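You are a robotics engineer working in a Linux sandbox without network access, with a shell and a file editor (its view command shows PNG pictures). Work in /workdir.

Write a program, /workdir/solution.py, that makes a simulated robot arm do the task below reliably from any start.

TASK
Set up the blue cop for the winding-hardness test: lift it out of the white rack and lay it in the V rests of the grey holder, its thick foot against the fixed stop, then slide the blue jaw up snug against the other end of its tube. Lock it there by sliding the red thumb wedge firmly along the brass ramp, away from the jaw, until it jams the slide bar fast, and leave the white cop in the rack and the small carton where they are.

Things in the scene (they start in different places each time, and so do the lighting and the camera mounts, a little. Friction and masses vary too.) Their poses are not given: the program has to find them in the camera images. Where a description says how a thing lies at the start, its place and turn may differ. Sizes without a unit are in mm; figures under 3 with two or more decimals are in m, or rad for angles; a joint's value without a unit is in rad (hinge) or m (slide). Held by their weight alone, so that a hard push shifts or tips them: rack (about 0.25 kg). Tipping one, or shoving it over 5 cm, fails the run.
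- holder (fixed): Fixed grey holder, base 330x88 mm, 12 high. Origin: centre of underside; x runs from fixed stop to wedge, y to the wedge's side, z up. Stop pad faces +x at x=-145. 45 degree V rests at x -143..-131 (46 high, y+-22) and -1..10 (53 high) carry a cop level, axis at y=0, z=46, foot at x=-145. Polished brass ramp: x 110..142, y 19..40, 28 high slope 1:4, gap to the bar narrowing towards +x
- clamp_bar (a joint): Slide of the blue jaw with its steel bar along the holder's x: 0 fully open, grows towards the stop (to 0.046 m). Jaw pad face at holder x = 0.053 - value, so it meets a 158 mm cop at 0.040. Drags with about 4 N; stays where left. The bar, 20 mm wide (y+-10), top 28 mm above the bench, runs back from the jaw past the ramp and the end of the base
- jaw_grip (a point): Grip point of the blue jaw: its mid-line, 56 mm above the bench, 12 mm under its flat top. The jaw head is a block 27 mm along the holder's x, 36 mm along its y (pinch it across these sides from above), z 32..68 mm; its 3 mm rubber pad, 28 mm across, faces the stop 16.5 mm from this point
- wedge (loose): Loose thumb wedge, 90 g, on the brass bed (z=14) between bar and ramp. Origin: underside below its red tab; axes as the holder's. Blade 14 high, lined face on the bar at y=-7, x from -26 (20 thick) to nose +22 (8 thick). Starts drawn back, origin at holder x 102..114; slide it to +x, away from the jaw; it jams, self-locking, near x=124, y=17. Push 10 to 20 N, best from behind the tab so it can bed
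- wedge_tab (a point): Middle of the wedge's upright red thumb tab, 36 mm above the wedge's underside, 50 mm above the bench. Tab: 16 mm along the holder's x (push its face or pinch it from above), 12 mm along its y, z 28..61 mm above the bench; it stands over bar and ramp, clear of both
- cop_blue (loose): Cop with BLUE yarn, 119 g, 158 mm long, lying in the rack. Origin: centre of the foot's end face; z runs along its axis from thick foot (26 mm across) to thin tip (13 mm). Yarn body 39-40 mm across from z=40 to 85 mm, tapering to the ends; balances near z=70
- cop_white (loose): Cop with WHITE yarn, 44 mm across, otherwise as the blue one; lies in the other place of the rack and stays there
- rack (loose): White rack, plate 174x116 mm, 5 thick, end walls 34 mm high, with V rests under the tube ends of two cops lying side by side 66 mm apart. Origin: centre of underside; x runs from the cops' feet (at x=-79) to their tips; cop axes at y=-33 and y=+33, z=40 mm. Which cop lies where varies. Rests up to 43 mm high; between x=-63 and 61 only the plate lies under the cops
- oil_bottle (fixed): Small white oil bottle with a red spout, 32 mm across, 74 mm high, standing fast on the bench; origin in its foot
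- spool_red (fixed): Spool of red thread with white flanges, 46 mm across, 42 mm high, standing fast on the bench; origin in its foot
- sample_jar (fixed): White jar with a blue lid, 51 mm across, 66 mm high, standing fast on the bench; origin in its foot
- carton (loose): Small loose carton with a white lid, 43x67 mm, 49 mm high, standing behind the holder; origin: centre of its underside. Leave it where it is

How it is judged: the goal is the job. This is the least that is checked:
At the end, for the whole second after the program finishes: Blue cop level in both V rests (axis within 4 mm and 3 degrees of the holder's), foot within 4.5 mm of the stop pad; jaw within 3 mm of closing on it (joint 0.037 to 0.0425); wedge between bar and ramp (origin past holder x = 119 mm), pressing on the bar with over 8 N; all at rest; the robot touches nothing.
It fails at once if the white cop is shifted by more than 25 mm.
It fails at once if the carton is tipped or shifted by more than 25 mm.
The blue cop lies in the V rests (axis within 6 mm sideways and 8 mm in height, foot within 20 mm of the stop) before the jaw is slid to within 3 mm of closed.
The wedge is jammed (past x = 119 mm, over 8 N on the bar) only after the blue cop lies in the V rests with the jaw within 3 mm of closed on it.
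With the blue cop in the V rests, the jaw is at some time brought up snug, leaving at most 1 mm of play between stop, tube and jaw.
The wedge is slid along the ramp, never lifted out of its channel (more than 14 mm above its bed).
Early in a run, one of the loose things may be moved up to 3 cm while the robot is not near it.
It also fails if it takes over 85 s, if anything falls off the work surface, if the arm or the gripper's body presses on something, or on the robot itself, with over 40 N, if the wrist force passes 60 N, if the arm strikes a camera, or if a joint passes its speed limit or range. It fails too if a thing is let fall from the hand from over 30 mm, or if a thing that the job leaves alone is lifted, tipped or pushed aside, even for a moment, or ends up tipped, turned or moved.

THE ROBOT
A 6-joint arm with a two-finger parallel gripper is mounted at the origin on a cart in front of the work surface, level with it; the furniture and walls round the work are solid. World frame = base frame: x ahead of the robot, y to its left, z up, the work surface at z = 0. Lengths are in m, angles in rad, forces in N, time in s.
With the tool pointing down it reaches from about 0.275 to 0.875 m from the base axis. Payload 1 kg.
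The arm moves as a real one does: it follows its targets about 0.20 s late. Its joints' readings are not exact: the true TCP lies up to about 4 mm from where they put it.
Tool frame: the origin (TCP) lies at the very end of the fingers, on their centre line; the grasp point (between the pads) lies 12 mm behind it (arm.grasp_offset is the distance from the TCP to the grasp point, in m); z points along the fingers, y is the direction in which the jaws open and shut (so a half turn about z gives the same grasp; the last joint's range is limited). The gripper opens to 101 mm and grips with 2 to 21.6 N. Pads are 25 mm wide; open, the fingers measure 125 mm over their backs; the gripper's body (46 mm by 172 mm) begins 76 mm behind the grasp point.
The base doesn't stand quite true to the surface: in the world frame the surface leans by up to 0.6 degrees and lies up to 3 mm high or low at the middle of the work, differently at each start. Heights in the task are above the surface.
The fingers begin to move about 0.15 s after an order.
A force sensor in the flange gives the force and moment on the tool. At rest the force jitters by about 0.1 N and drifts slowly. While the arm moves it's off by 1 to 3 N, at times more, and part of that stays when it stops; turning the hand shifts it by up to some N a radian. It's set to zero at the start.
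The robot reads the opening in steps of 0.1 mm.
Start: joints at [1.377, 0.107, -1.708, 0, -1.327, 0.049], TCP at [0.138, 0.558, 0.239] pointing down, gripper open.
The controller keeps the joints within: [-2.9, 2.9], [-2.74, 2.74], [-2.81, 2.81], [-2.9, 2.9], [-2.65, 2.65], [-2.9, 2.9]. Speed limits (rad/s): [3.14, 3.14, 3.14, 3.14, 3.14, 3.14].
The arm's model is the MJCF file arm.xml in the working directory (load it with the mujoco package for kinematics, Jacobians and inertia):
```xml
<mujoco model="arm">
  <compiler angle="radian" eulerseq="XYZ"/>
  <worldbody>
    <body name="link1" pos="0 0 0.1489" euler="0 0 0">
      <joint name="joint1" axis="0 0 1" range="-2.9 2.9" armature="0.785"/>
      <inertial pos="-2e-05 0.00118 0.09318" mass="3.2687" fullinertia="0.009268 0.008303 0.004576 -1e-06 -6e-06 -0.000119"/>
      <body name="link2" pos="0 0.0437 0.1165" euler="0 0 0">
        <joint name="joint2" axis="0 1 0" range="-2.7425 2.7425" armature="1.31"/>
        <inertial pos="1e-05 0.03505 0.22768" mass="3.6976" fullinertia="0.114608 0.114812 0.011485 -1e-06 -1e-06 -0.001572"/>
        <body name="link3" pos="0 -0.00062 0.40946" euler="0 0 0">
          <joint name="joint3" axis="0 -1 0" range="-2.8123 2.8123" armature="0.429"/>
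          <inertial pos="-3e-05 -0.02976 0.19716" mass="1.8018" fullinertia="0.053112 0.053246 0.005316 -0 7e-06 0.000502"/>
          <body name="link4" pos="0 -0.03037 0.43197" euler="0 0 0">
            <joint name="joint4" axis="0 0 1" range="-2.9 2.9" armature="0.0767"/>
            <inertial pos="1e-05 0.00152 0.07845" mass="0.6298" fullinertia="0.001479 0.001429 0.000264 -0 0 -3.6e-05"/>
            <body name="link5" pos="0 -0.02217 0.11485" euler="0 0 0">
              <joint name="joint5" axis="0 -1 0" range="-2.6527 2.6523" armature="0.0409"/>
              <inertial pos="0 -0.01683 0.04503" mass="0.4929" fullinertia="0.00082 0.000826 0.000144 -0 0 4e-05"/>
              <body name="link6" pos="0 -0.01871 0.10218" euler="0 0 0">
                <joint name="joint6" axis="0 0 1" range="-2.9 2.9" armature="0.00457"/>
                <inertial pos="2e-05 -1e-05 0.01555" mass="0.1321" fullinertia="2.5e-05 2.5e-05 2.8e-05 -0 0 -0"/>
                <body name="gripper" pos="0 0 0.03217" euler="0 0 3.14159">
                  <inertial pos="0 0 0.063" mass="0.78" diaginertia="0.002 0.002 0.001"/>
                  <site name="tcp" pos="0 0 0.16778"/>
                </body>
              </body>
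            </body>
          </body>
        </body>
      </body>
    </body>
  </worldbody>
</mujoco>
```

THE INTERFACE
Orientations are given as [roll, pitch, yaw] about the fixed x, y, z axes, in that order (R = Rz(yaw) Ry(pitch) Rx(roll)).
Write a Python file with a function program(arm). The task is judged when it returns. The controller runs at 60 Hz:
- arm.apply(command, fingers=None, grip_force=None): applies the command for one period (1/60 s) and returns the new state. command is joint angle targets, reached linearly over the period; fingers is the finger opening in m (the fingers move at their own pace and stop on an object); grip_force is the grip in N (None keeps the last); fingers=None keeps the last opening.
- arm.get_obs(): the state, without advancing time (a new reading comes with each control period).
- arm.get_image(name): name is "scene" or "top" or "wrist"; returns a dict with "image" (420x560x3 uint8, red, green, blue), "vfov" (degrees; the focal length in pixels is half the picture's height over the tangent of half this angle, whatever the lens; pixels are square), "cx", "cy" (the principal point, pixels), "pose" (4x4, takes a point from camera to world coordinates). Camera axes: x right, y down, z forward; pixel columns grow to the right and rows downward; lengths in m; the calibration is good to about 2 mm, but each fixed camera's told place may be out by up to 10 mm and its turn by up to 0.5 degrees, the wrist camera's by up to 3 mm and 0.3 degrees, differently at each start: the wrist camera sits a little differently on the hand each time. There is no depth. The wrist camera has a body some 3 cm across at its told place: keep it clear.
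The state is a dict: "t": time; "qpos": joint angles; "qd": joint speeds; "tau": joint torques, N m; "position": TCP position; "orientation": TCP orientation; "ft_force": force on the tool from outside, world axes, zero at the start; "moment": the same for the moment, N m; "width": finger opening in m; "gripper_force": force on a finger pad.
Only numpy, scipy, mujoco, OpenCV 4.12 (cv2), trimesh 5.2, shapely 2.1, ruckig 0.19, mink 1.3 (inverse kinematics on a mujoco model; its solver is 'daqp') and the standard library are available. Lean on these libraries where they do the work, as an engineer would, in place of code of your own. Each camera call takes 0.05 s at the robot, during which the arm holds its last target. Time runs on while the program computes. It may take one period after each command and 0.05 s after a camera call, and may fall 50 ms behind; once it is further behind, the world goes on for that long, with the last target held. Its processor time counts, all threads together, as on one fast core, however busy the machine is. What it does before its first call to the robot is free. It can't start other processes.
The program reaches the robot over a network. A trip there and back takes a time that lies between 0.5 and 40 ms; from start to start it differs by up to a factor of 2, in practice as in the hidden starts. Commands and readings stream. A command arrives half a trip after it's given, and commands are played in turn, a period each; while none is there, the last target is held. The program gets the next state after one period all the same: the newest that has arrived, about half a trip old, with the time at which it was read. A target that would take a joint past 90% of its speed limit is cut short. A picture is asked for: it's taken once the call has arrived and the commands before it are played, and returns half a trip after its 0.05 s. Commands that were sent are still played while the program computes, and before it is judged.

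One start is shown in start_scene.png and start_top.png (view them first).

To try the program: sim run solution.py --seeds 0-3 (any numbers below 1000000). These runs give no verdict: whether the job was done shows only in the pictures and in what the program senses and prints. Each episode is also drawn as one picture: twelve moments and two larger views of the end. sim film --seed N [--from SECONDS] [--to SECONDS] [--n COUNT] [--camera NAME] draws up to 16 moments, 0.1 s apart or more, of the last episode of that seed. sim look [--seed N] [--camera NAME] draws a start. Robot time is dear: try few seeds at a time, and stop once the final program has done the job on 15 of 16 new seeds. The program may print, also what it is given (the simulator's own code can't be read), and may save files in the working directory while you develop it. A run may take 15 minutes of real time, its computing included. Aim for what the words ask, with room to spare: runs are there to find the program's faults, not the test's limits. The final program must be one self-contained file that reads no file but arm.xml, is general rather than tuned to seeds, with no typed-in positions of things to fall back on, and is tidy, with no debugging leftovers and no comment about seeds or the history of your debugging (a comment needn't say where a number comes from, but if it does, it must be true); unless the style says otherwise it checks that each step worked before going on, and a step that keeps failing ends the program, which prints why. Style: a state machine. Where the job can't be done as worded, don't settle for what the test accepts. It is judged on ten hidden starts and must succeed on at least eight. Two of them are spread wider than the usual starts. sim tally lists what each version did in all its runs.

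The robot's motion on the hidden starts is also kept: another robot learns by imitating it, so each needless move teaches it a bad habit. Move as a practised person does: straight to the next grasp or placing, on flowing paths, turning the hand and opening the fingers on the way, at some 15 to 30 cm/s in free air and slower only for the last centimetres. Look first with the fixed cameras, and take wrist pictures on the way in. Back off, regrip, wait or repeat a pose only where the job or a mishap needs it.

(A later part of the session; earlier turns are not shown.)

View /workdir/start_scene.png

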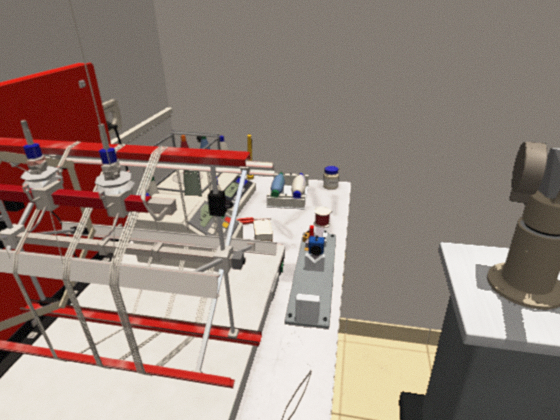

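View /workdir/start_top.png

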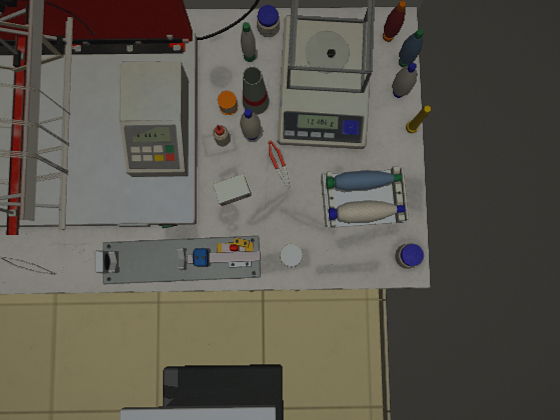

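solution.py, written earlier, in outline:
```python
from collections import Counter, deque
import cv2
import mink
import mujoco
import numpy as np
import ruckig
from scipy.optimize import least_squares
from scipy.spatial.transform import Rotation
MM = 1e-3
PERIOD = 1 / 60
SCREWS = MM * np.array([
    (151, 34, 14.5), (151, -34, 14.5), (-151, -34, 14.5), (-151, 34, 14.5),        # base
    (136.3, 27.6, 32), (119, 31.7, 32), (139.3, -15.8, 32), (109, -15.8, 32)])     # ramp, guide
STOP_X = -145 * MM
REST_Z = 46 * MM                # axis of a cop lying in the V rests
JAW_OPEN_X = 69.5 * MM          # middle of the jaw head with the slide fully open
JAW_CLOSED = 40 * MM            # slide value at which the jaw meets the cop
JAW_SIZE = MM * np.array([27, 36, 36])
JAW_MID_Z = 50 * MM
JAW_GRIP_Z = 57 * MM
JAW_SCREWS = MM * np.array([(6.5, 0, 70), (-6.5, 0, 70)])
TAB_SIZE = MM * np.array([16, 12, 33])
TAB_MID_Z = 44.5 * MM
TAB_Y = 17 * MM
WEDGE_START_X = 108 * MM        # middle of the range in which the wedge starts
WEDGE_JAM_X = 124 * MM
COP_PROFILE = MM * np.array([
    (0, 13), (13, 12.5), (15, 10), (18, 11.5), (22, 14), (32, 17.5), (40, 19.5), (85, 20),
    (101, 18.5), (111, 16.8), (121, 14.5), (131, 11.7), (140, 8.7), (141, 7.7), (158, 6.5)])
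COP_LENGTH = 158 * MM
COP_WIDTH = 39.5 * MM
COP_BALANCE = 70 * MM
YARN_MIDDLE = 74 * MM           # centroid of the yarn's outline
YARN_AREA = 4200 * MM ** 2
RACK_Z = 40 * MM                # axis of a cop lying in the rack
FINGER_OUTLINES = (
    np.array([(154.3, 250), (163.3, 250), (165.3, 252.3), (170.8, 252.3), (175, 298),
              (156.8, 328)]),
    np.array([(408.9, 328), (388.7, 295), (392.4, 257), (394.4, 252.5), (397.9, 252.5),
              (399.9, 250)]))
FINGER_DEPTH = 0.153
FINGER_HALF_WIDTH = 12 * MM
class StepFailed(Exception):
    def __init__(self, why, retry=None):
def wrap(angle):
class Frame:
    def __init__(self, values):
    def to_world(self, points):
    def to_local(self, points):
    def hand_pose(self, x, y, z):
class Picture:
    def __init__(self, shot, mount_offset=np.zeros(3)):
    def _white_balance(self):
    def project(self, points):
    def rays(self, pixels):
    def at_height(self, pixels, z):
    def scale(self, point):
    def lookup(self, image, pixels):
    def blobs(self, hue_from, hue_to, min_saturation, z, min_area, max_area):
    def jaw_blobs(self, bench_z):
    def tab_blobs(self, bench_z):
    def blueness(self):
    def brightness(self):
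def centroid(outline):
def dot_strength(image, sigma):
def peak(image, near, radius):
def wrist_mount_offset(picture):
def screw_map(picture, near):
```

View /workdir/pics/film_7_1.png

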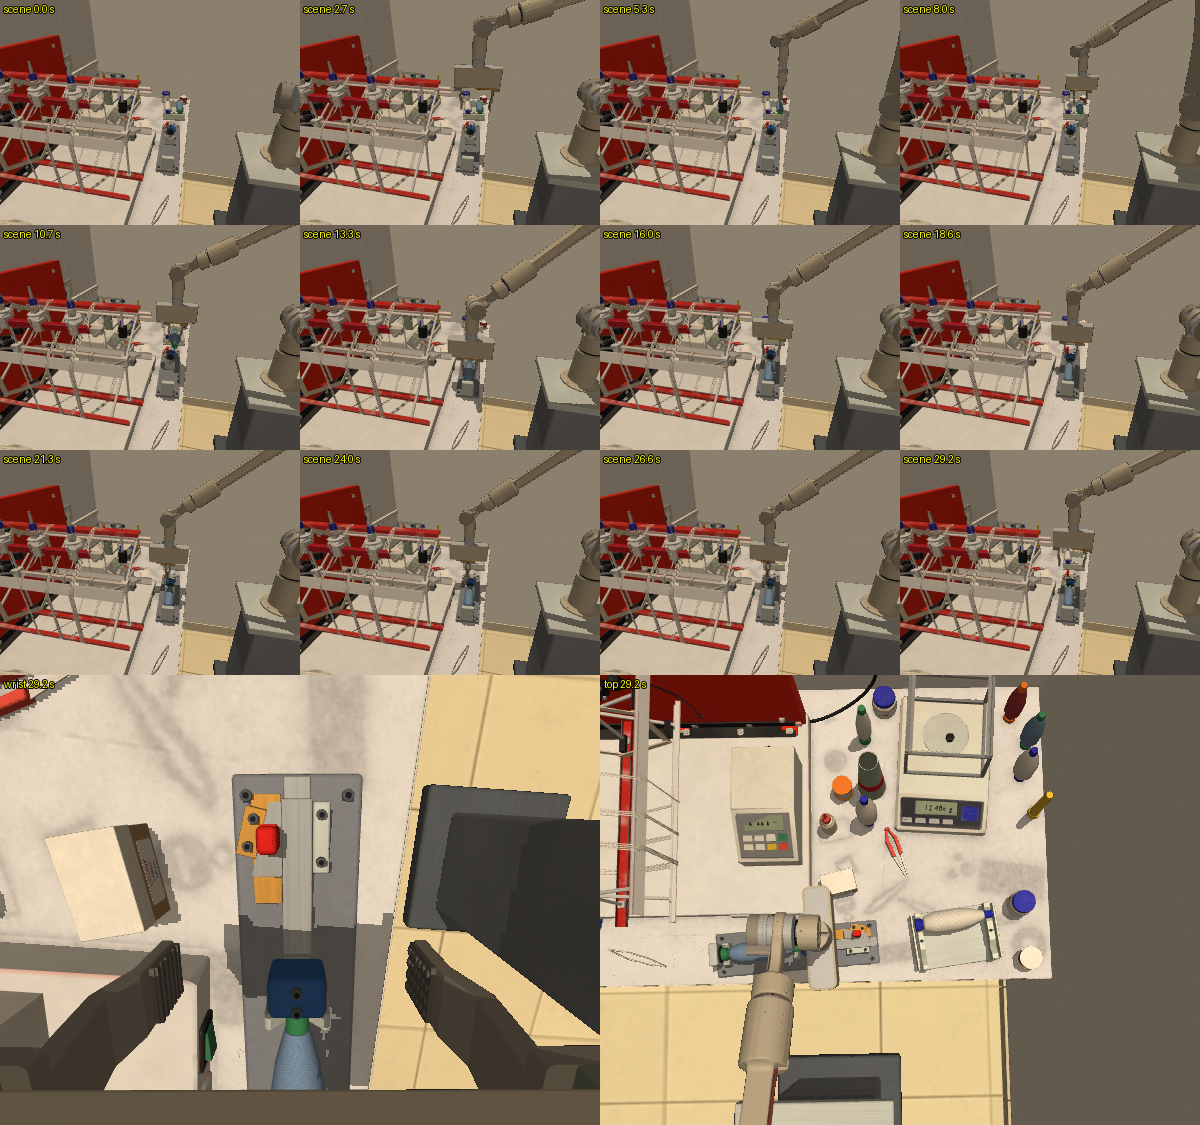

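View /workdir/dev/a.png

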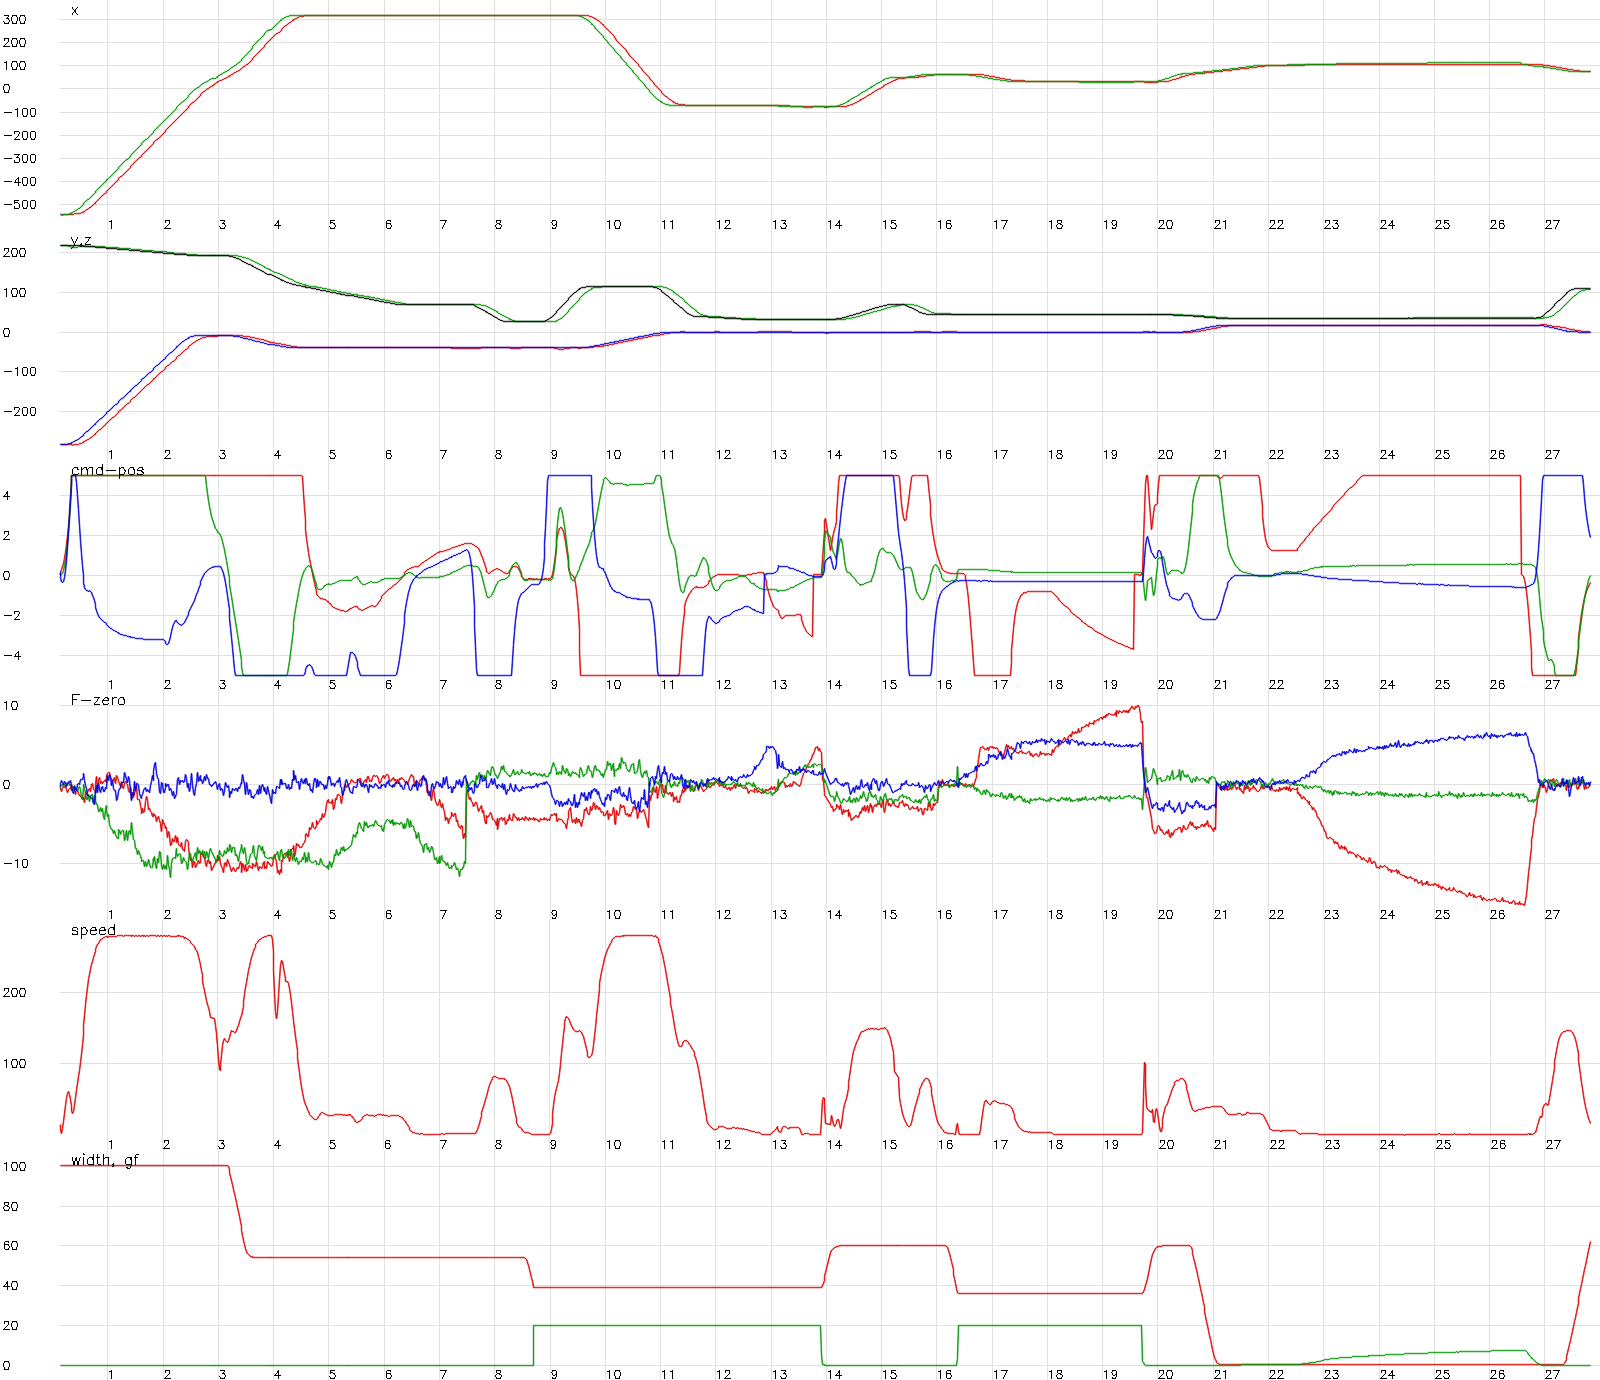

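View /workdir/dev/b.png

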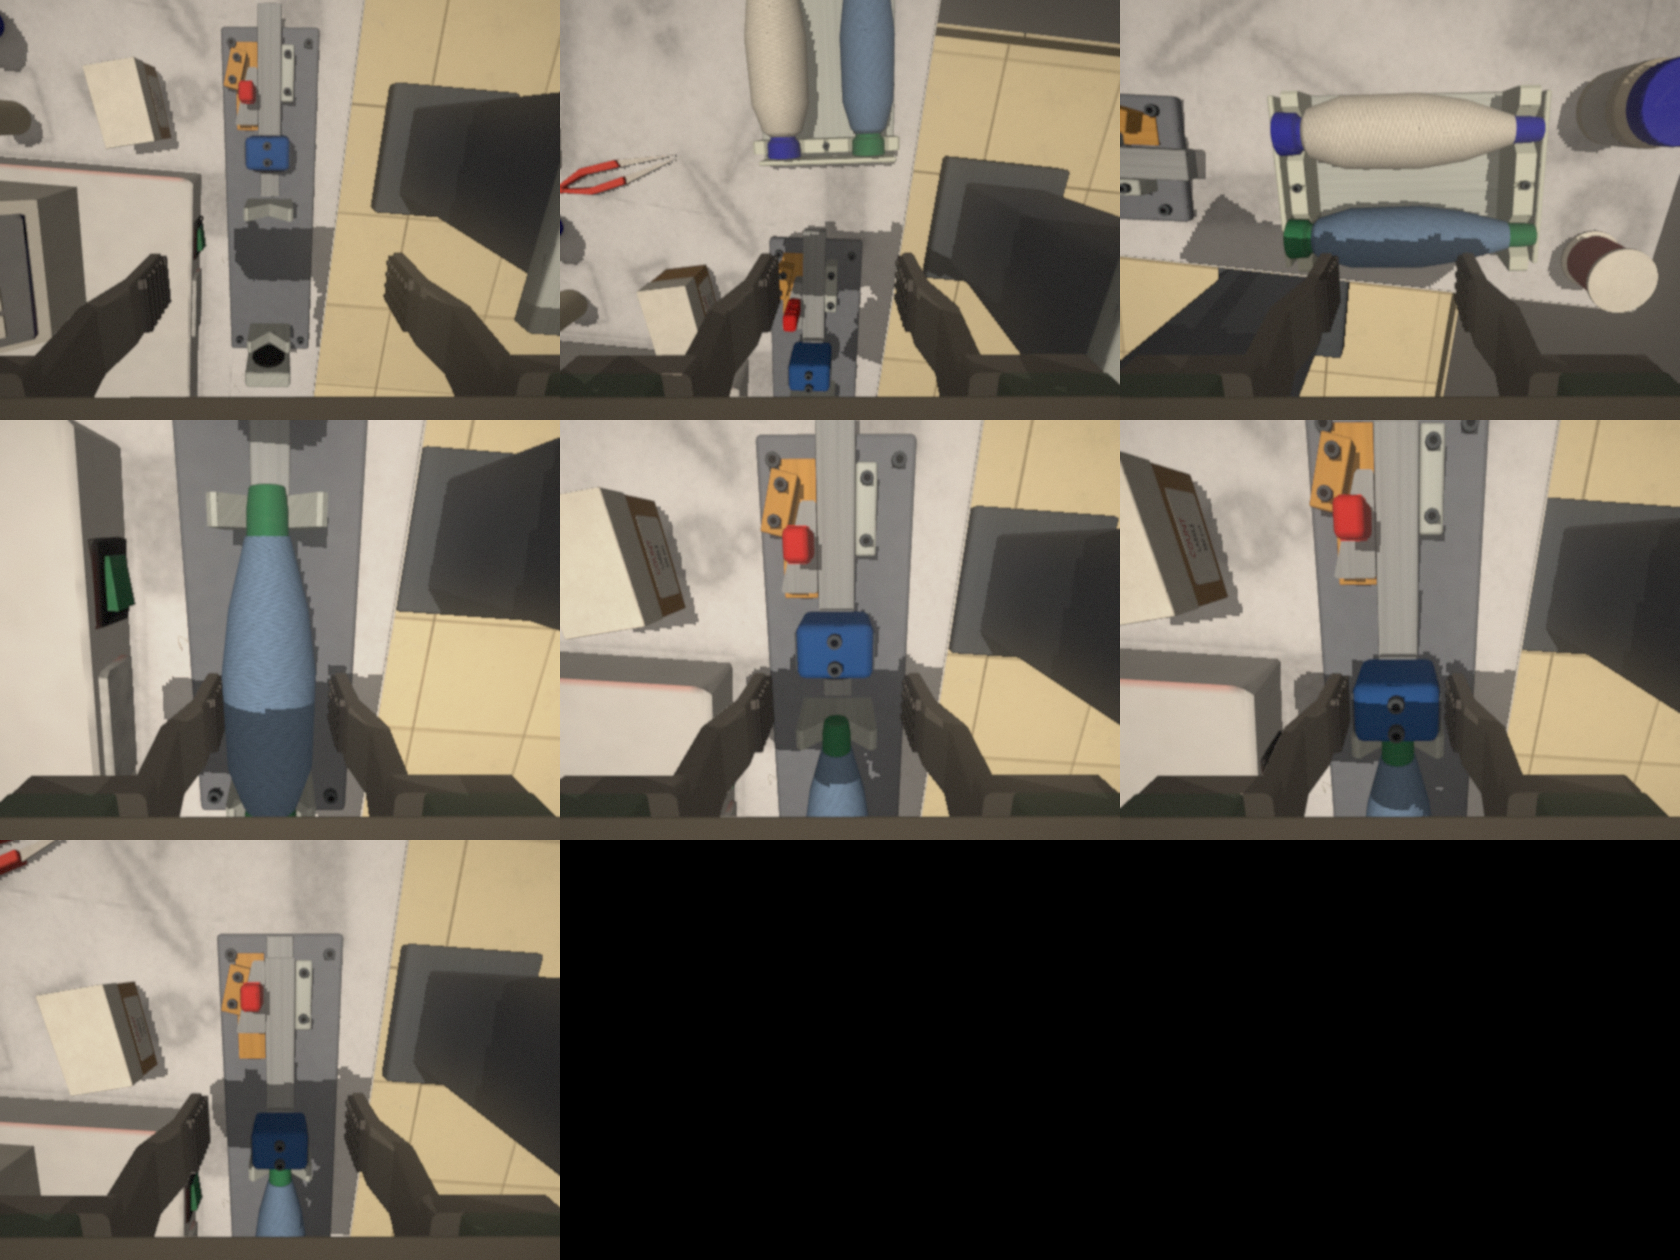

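```bash
cd /workdir; cat > dev/tab.py <<'E'
import sys,pickle,numpy as np
sys.path.insert(0,'/workdir')
from solution import *
np.set_printoptions(precision=1,suppress=True,linewidth=170,floatmode='fixed')
log,pics=pickle.load(open(f'dev/logs/seed{sys.argv[1]}.pkl','rb'))
t0,t1,n=float(sys.argv[2]),float(sys.argv[3]),int(sys.argv[4])
log=[l for l in log if t0<=l['t']<=t1]; H=Frame(log[0]['H'])
for l in log[::n]:
    p=H.to_local(l['position'])*1e3;c=H.to_local(l['cmd'][:3])*1e3
    print(f"{l['t']:.2f} {l['st']:10s}",p,c-p,(l['ft_force']-l['zero'])@H.axes,f"w {l['width']*1e3:.1f}", np.array(Rotation.from_euler('xyz',l['orientation']).as_matrix()[:,2]@H.axes)[:2]*1e3)
E
python3 dev/tab.py 1 11.6 14.4 6; echo; python3 dev/tab.py 1 16 20.2 8; echo;  python3 dev/tab.py 1 21.8 27.2 12
python3 - <<'E'
import pickle,numpy as np
np.set_printoptions(precision=1,suppress=True,linewidth=170)
for p in pickle.load(open('/workdir/dev/logs/seed1.pkl','rb'))[1][2:]: print(p['st'],p['H']*1e3,p['cop']*1e3,p['off']*1e3)
E
```

```text
11.61 carry_cop  [-70.4   0.1  57.5] [ -0.6  -0.1 -17.7] [-0.8 -0.7  0.2] w 38.8 [-1.8  1.3]
11.71 carry_cop  [-70.4  -0.4  47.2] [-0.6  0.4 -8.7] [-0.0  0.2 -0.2] w 38.8 [-1.5 -0.2]
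11.81 carry_cop  [-70.4  -0.8  41.4] [-0.6  0.8 -2.9] [-0.6 -0.2 -0.1] w 38.8 [-1.4 -0.9]
11.91 seat_cop   [-70.8   0.2  39.9] [-0.2 -0.2 -2.1] [-0.4  0.1  0.6] w 38.8 [-1.8  1.7]
12.01 seat_cop   [-71.0   0.8  39.4] [-0.0 -0.8 -2.4] [0.3 0.4 0.6] w 38.8 [-2.1  3.3]
12.11 seat_cop   [-71.0   0.5  38.3] [ 0.0 -0.5 -2.2] [ 0.1 -0.0  0.2] w 38.8 [-2.0  2.8]
12.21 seat_cop   [-71.0   0.3  37.3] [ 0.0 -0.3 -2.0] [-0.5  0.1  0.7] w 38.8 [-1.9  2.4]
12.31 seat_cop   [-71.0   0.2  36.3] [ 0.0 -0.2 -1.9] [-0.4  0.2  0.7] w 38.8 [-1.9  2.3]
12.41 seat_cop   [-71.0   0.1  35.4] [ 0.0 -0.1 -1.7] [-0.1 -0.2  1.0] w 38.8 [-1.8  2.0]
12.51 seat_cop   [-71.0   0.1  34.5] [-0.0 -0.1 -1.6] [-0.5 -0.1  1.3] w 38.8 [-1.8  1.9]
12.61 seat_cop   [-71.0   0.3  33.8] [ 0.0 -0.3 -1.6] [-0.8  0.1  1.2] w 38.8 [-1.9  2.4]
12.71 seat_cop   [-71.1   0.5  33.3] [ 0.1 -0.5 -1.8] [-0.5  0.0  2.3] w 38.8 [-1.9  2.7]
12.81 seat_cop   [-71.1   0.7  33.1] [ 0.1 -0.7 -1.9] [-1.0 -0.6  3.0] w 38.8 [-2.0  2.9]
12.91 seat_cop   [-71.2   0.7  33.0] [-0.3 -0.7  0.0] [-0.8 -1.1  4.4] w 38.8 [-1.9  2.6]
13.01 seat_cop   [-71.2   0.7  32.9] [-1.3 -0.7  0.1] [-0.2 -1.2  4.7] w 38.8 [-1.7  2.7]
13.11 seat_cop   [-71.8   0.8  32.8] [-1.7 -0.8  0.2] [-0.7 -0.4  2.0] w 38.8 [-1.9  3.3]
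13.21 seat_cop   [-72.3   0.8  32.6] [-2.2 -0.8  0.4] [0.4 0.4 2.9] w 38.8 [-1.6  3.7]
13.31 seat_cop   [-73.4   0.7  32.6] [-2.0 -0.7  0.4] [-0.1  1.4  1.9] w 38.8 [-1.8  3.8]
13.41 seat_cop   [-74.4   0.6  32.7] [-2.0 -0.6  0.3] [0.5 1.3 1.5] w 38.8 [-1.9  3.8]
13.51 seat_cop   [-75.4   0.4  32.8] [-2.0 -0.4  0.2] [-0.2  1.6  2.4] w 38.8 [-1.9  3.5]
13.61 seat_cop   [-75.7   0.3  32.9] [-2.6 -0.3  0.1] [1.6 2.4 1.8] w 38.8 [-0.6  3.2]
13.71 seat_cop   [-75.7   0.2  33.0] [-3.0 -0.2 -0.0] [3.2 2.2 1.5] w 38.8 [0.9 2.7]
13.81 seat_cop   [-75.7   0.1  33.1] [ 0.0 -0.1 -0.1] [4.8 2.6 1.3] w 38.8 [2.0 2.2]
13.91 seat_cop   [-75.7   0.1  33.1] [ 0.0 -0.1 -0.1] [4.1 2.5 1.5] w 39.0 [0.9 2.1]
14.07 grip_jaw   [-76.9  -1.9  32.1] [1.2 1.9 0.9] [-2.5 -1.4  0.0] w 56.6 [-2.8 -2.9]
14.18 grip_jaw   [-77.1  -0.8  32.8] [2.7 0.8 0.6] [-2.9 -1.2  0.7] w 59.6 [-3.0  0.0]
14.28 grip_jaw   [-76.2  -1.7  32.1] [8.5 1.8 3.3] [-3.2 -2.4 -0.1] w 60.0 [-2.5 -2.3]
14.38 grip_jaw   [-73.2  -0.1  33.7] [18.0  0.1  5.4] [-3.4 -2.1  0.2] w 60.0 [-2.6  1.2]

16.01 grip_jaw   [61.0 -0.4 47.0] [ 1.0  0.4 -1.5] [-2.2 -1.9  0.2] w 60.0 [-1.8  0.4]
16.14 grip_jaw   [61.7  0.3 46.2] [ 0.2 -0.3 -0.7] [ 0.1 -0.0  0.2] w 60.0 [-1.6  2.4]
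16.27 grip_jaw   [61.9  0.3 45.9] [ 0.1 -0.3 -0.4] [-0.1  0.0  0.5] w 50.1 [-1.6  2.5]
16.41 grip_jaw   [61.9 -0.3 45.8] [ 0.1  0.3 -0.3] [ 0.0 -0.0  0.8] w 36.0 [-1.8  0.9]
16.54 close_jaw  [61.9 -0.3 45.8] [-0.4  0.3 -0.3] [ 0.0 -0.3  1.5] w 36.0 [-1.7  0.8]
16.68 close_jaw  [61.9 -0.3 45.8] [-5.0  0.3 -0.3] [ 0.2 -0.6  1.7] w 36.0 [-1.5  0.9]
16.81 close_jaw  [61.6 -0.3 45.8] [-10.1   0.3  -0.3] [ 4.7 -1.2  2.7] w 36.0 [2.5 0.6]
16.94 close_jaw  [56.1 -0.2 45.8] [-9.9  0.2 -0.3] [ 4.4 -1.0  3.9] w 36.0 [1.0 0.7]
17.07 close_jaw  [50.0 -0.2 45.8] [-9.1  0.2 -0.3] [ 4.7 -1.3  3.2] w 36.0 [0.0 0.9]
17.21 close_jaw  [44.0 -0.2 45.8] [-8.4  0.2 -0.3] [ 3.7 -1.7  3.7] w 36.0 [-0.6  1.1]
17.34 close_jaw  [38.4 -0.2 45.8] [-4.4  0.2 -0.3] [ 4.8 -1.6  3.2] w 36.0 [-1.2  1.2]
17.48 close_jaw  [35.1 -0.1 45.8] [-1.3  0.1 -0.3] [ 3.9 -1.6  5.2] w 36.0 [-1.6  1.3]
17.61 close_jaw  [34.2 -0.1 45.8] [-0.9  0.1 -0.3] [ 4.0 -2.2  5.5] w 36.0 [-1.5  1.3]
17.74 close_jaw  [33.6 -0.1 45.8] [-0.8  0.1 -0.3] [ 3.6 -1.8  5.3] w 36.0 [-1.5  1.3]
17.88 close_jaw  [33.1 -0.1 45.8] [-0.8  0.1 -0.3] [ 4.2 -1.9  5.5] w 36.0 [-1.5  1.3]
18.01 close_jaw  [32.5 -0.1 45.8] [-0.8  0.1 -0.3] [ 3.9 -2.0  5.5] w 36.0 [-1.5  1.3]
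18.14 close_jaw  [32.2 -0.1 45.8] [-1.0  0.1 -0.3] [ 4.8 -1.9  5.3] w 36.0 [-1.2  1.3]
18.27 close_jaw  [32.1 -0.1 45.8] [-1.4  0.1 -0.3] [ 5.6 -1.7  5.4] w 36.0 [-0.5  1.3]
18.41 close_jaw  [32.1 -0.1 45.8] [-1.8  0.1 -0.3] [ 6.4 -1.8  5.5] w 36.0 [0.1 1.3]
18.54 close_jaw  [32.1 -0.1 45.8] [-2.1  0.1 -0.3] [ 6.6 -1.8  5.5] w 36.0 [0.7 1.3]
18.68 close_jaw  [32.1 -0.1 45.8] [-2.4  0.1 -0.3] [ 7.4 -1.9  5.0] w 36.0 [1.2 1.4]
18.81 close_jaw  [32.0 -0.1 45.8] [-2.7  0.1 -0.3] [ 7.8 -1.6  5.0] w 36.0 [1.7 1.4]
18.94 close_jaw  [32.0 -0.1 45.8] [-2.9  0.1 -0.3] [ 8.4 -1.7  5.2] w 36.0 [2.2 1.3]
19.07 close_jaw  [32.0 -0.1 45.8] [-3.1  0.1 -0.3] [ 8.9 -1.5  5.1] w 36.0 [2.6 1.4]
19.21 close_jaw  [32.0 -0.1 45.8] [-3.3  0.1 -0.3] [ 8.9 -1.7  4.9] w 36.0 [2.9 1.4]
19.34 close_jaw  [32.0 -0.1 45.8] [-3.5  0.1 -0.3] [ 9.1 -1.7  4.9] w 36.0 [3.2 1.4]
19.48 close_jaw  [32.0 -0.1 45.8] [-3.6  0.1 -0.3] [ 9.2 -1.4  4.9] w 36.0 [3.6 1.4]
19.61 close_jaw  [32.0 -0.1 45.8] [ 0.0  0.1 -0.3] [ 9.8 -1.7  5.0] w 36.0 [3.8 1.4]
19.74 close_jaw  [30.3  0.4 45.4] [ 1.7 -0.4  0.1] [ 2.3 -1.3  1.6] w 37.0 [-3.6  4.2]
19.93 jam_wedge  [28.8  0.9 44.6] [ 3.4 -0.9  0.9] [-6.1  1.7 -2.6] w 57.8 [-5.7  6.0]
20.07 jam_wedge  [30.4 -0.8 44.0] [7.6 0.9 1.0] [-5.7  0.4 -2.9] w 59.8 [-4.0  1.3]
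20.20 jam_wedge  [34.9  0.0 44.9] [13.6  0.1 -0.9] [-6.6  0.9 -2.0] w 60.0 [-2.9  2.9]

21.80 jam_wedge  [95.1 17.0 35.0] [ 5.6 -0.0 -0.0] [-0.8  0.6  0.6] w 0.4 [-1.8  2.3]
22.00 jam_wedge  [99.9 17.1 35.0] [ 1.4 -0.1 -0.0] [-0.2  0.1 -0.0] w 0.4 [-1.6  2.1]
22.20 jam_wedge  [101.2  16.9  35.0] [1.2 0.1 0.0] [-0.4  0.1  0.5] w 0.4 [-1.8  1.7]
22.40 jam_wedge  [102.4  16.8  34.9] [1.2 0.2 0.1] [-0.9 -0.1  0.3] w 0.4 [-1.8  1.6]
22.60 jam_wedge  [103.2  16.8  34.9] [1.6 0.2 0.1] [-1.7 -0.1  0.9] w 0.4 [-2.5  1.4]
22.80 jam_wedge  [103.6  16.7  35.0] [ 2.2  0.3 -0.0] [-3.2 -0.5  1.6] w 0.4 [-3.9  0.8]
23.00 jam_wedge  [103.9  16.6  35.1] [ 2.9  0.4 -0.1] [-5.4 -0.9  2.9] w 0.4 [-5.1  0.4]
23.20 jam_wedge  [104.1  16.6  35.2] [ 3.5  0.4 -0.2] [-7.5 -0.9  3.7] w 0.4 [-6.4  0.1]
23.40 jam_wedge  [104.1  16.6  35.2] [ 4.1  0.4 -0.2] [-8.0 -0.9  3.9] w 0.4 [-7.4 -0.1]
23.60 jam_wedge  [104.2  16.5  35.3] [ 4.7  0.5 -0.3] [-8.9 -1.1  4.4] w 0.4 [-8.4 -0.2]
23.80 jam_wedge  [104.3  16.5  35.3] [ 5.2  0.5 -0.3] [-9.7 -1.1  4.6] w 0.4 [-9.4 -0.4]
24.00 jam_wedge  [104.4  16.5  35.3] [ 5.7  0.5 -0.3] [-10.6  -1.1   4.8] w 0.4 [-10.3  -0.6]
24.20 jam_wedge  [104.4  16.5  35.4] [ 6.1  0.5 -0.4] [-10.7  -1.3   5.3] w 0.4 [-11.0  -0.7]
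24.40 jam_wedge  [104.5  16.5  35.4] [ 6.5  0.5 -0.4] [-11.3  -1.1   5.0] w 0.4 [-11.8  -0.8]
24.60 jam_wedge  [104.5  16.5  35.4] [ 6.9  0.5 -0.4] [-11.8  -1.5   5.1] w 0.4 [-12.5  -1.0]
24.80 jam_wedge  [104.6  16.5  35.5] [ 7.3  0.5 -0.5] [-12.5  -1.4   5.3] w 0.4 [-13.2  -1.1]
25.00 jam_wedge  [104.6  16.5  35.5] [ 7.6  0.5 -0.5] [-12.5  -1.3   5.7] w 0.4 [-13.8  -1.2]
25.20 jam_wedge  [104.6  16.5  35.5] [ 7.9  0.5 -0.5] [-13.1  -1.2   5.8] w 0.4 [-14.3  -1.3]
25.40 jam_wedge  [104.7  16.5  35.5] [ 8.1  0.5 -0.5] [-13.5  -1.3   6.0] w 0.4 [-14.8  -1.4]
25.60 jam_wedge  [104.7  16.5  35.5] [ 8.4  0.5 -0.5] [-14.1  -1.3   6.2] w 0.4 [-15.3  -1.5]
25.80 jam_wedge  [104.7  16.5  35.6] [ 8.7  0.5 -0.6] [-14.2  -1.3   6.2] w 0.4 [-15.7  -1.6]
26.00 jam_wedge  [104.8  16.5  35.6] [ 8.9  0.5 -0.6] [-14.5  -1.3   6.2] w 0.4 [-16.1  -1.6]
26.20 jam_wedge  [104.8  16.5  35.6] [ 9.1  0.5 -0.6] [-14.8  -1.3   6.3] w 0.4 [-16.5  -1.7]
26.40 jam_wedge  [104.8  16.5  35.6] [ 9.3  0.5 -0.6] [-15.0  -1.0   6.3] w 0.4 [-16.9  -1.8]
26.60 jam_wedge  [104.8  16.4  35.6] [-0.0  0.6 -0.6] [-15.2  -1.3   6.4] w 0.4 [-17.2  -1.8]
26.80 inspect    [104.8  16.5  35.4] [-5.9  0.5 -0.4] [-5.1 -2.2  4.0] w 0.4 [-5.7 -2.1]
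27.00 inspect    [101.7  18.3  35.9] [-7.7 -3.5  8.6] [-0.1  0.8  0.3] w 0.4 [1.6 4.9]
27.20 inspect    [94.7 13.8 46.9] [-8.5 -5.0 24.6] [ 0.0  0.6 -0.3] w 0.4 [-0.8  0.8]
survey [  451.1    44.3     0.      0.      0.  -1498. ] [  426.5  -208.4    40.      0.      0.  -1429.9] [ 2.3 -1.5 -0.1]
reach_cop [  459.3    29.4     5.8    -1.7    -1.9 -1496. ] [  434.6  -223.3    45.8     0.      0.  -1429.9] [ 2.3 -1.5 -0.1]
reach_cop [  459.3    29.4     5.8    -1.7    -1.9 -1496. ] [ 452.6 -355.7   42.     0.     0.  1709.3] [ 2.3 -1.5 -0.1]
seat_cop [  459.3    29.4     5.8    -1.7    -1.9 -1496. ] [  433.3  -220.7    43.6     0.      0.  -1434. ] [ 2.3 -1.5 -0.1]
grip_jaw [  459.3    29.4     5.8    -1.7    -1.9 -1496. ] [  433.3  -220.7    43.6     0.      0.  -1434. ] [ 2.3 -1.5 -0.1]
close_jaw [  459.6    29.4     5.8    -2.     -1.8 -1497.2] [  433.3  -220.7    43.6     0.      0.  -1434. ] [ 2.3 -1.5 -0.1]
inspect [  459.8    29.4     6.2    -1.9    -1.8 -1497.5] [  433.3  -220.7    43.6     0.      0.  -1434. ] [ 2.3 -1.5 -0.1]
```

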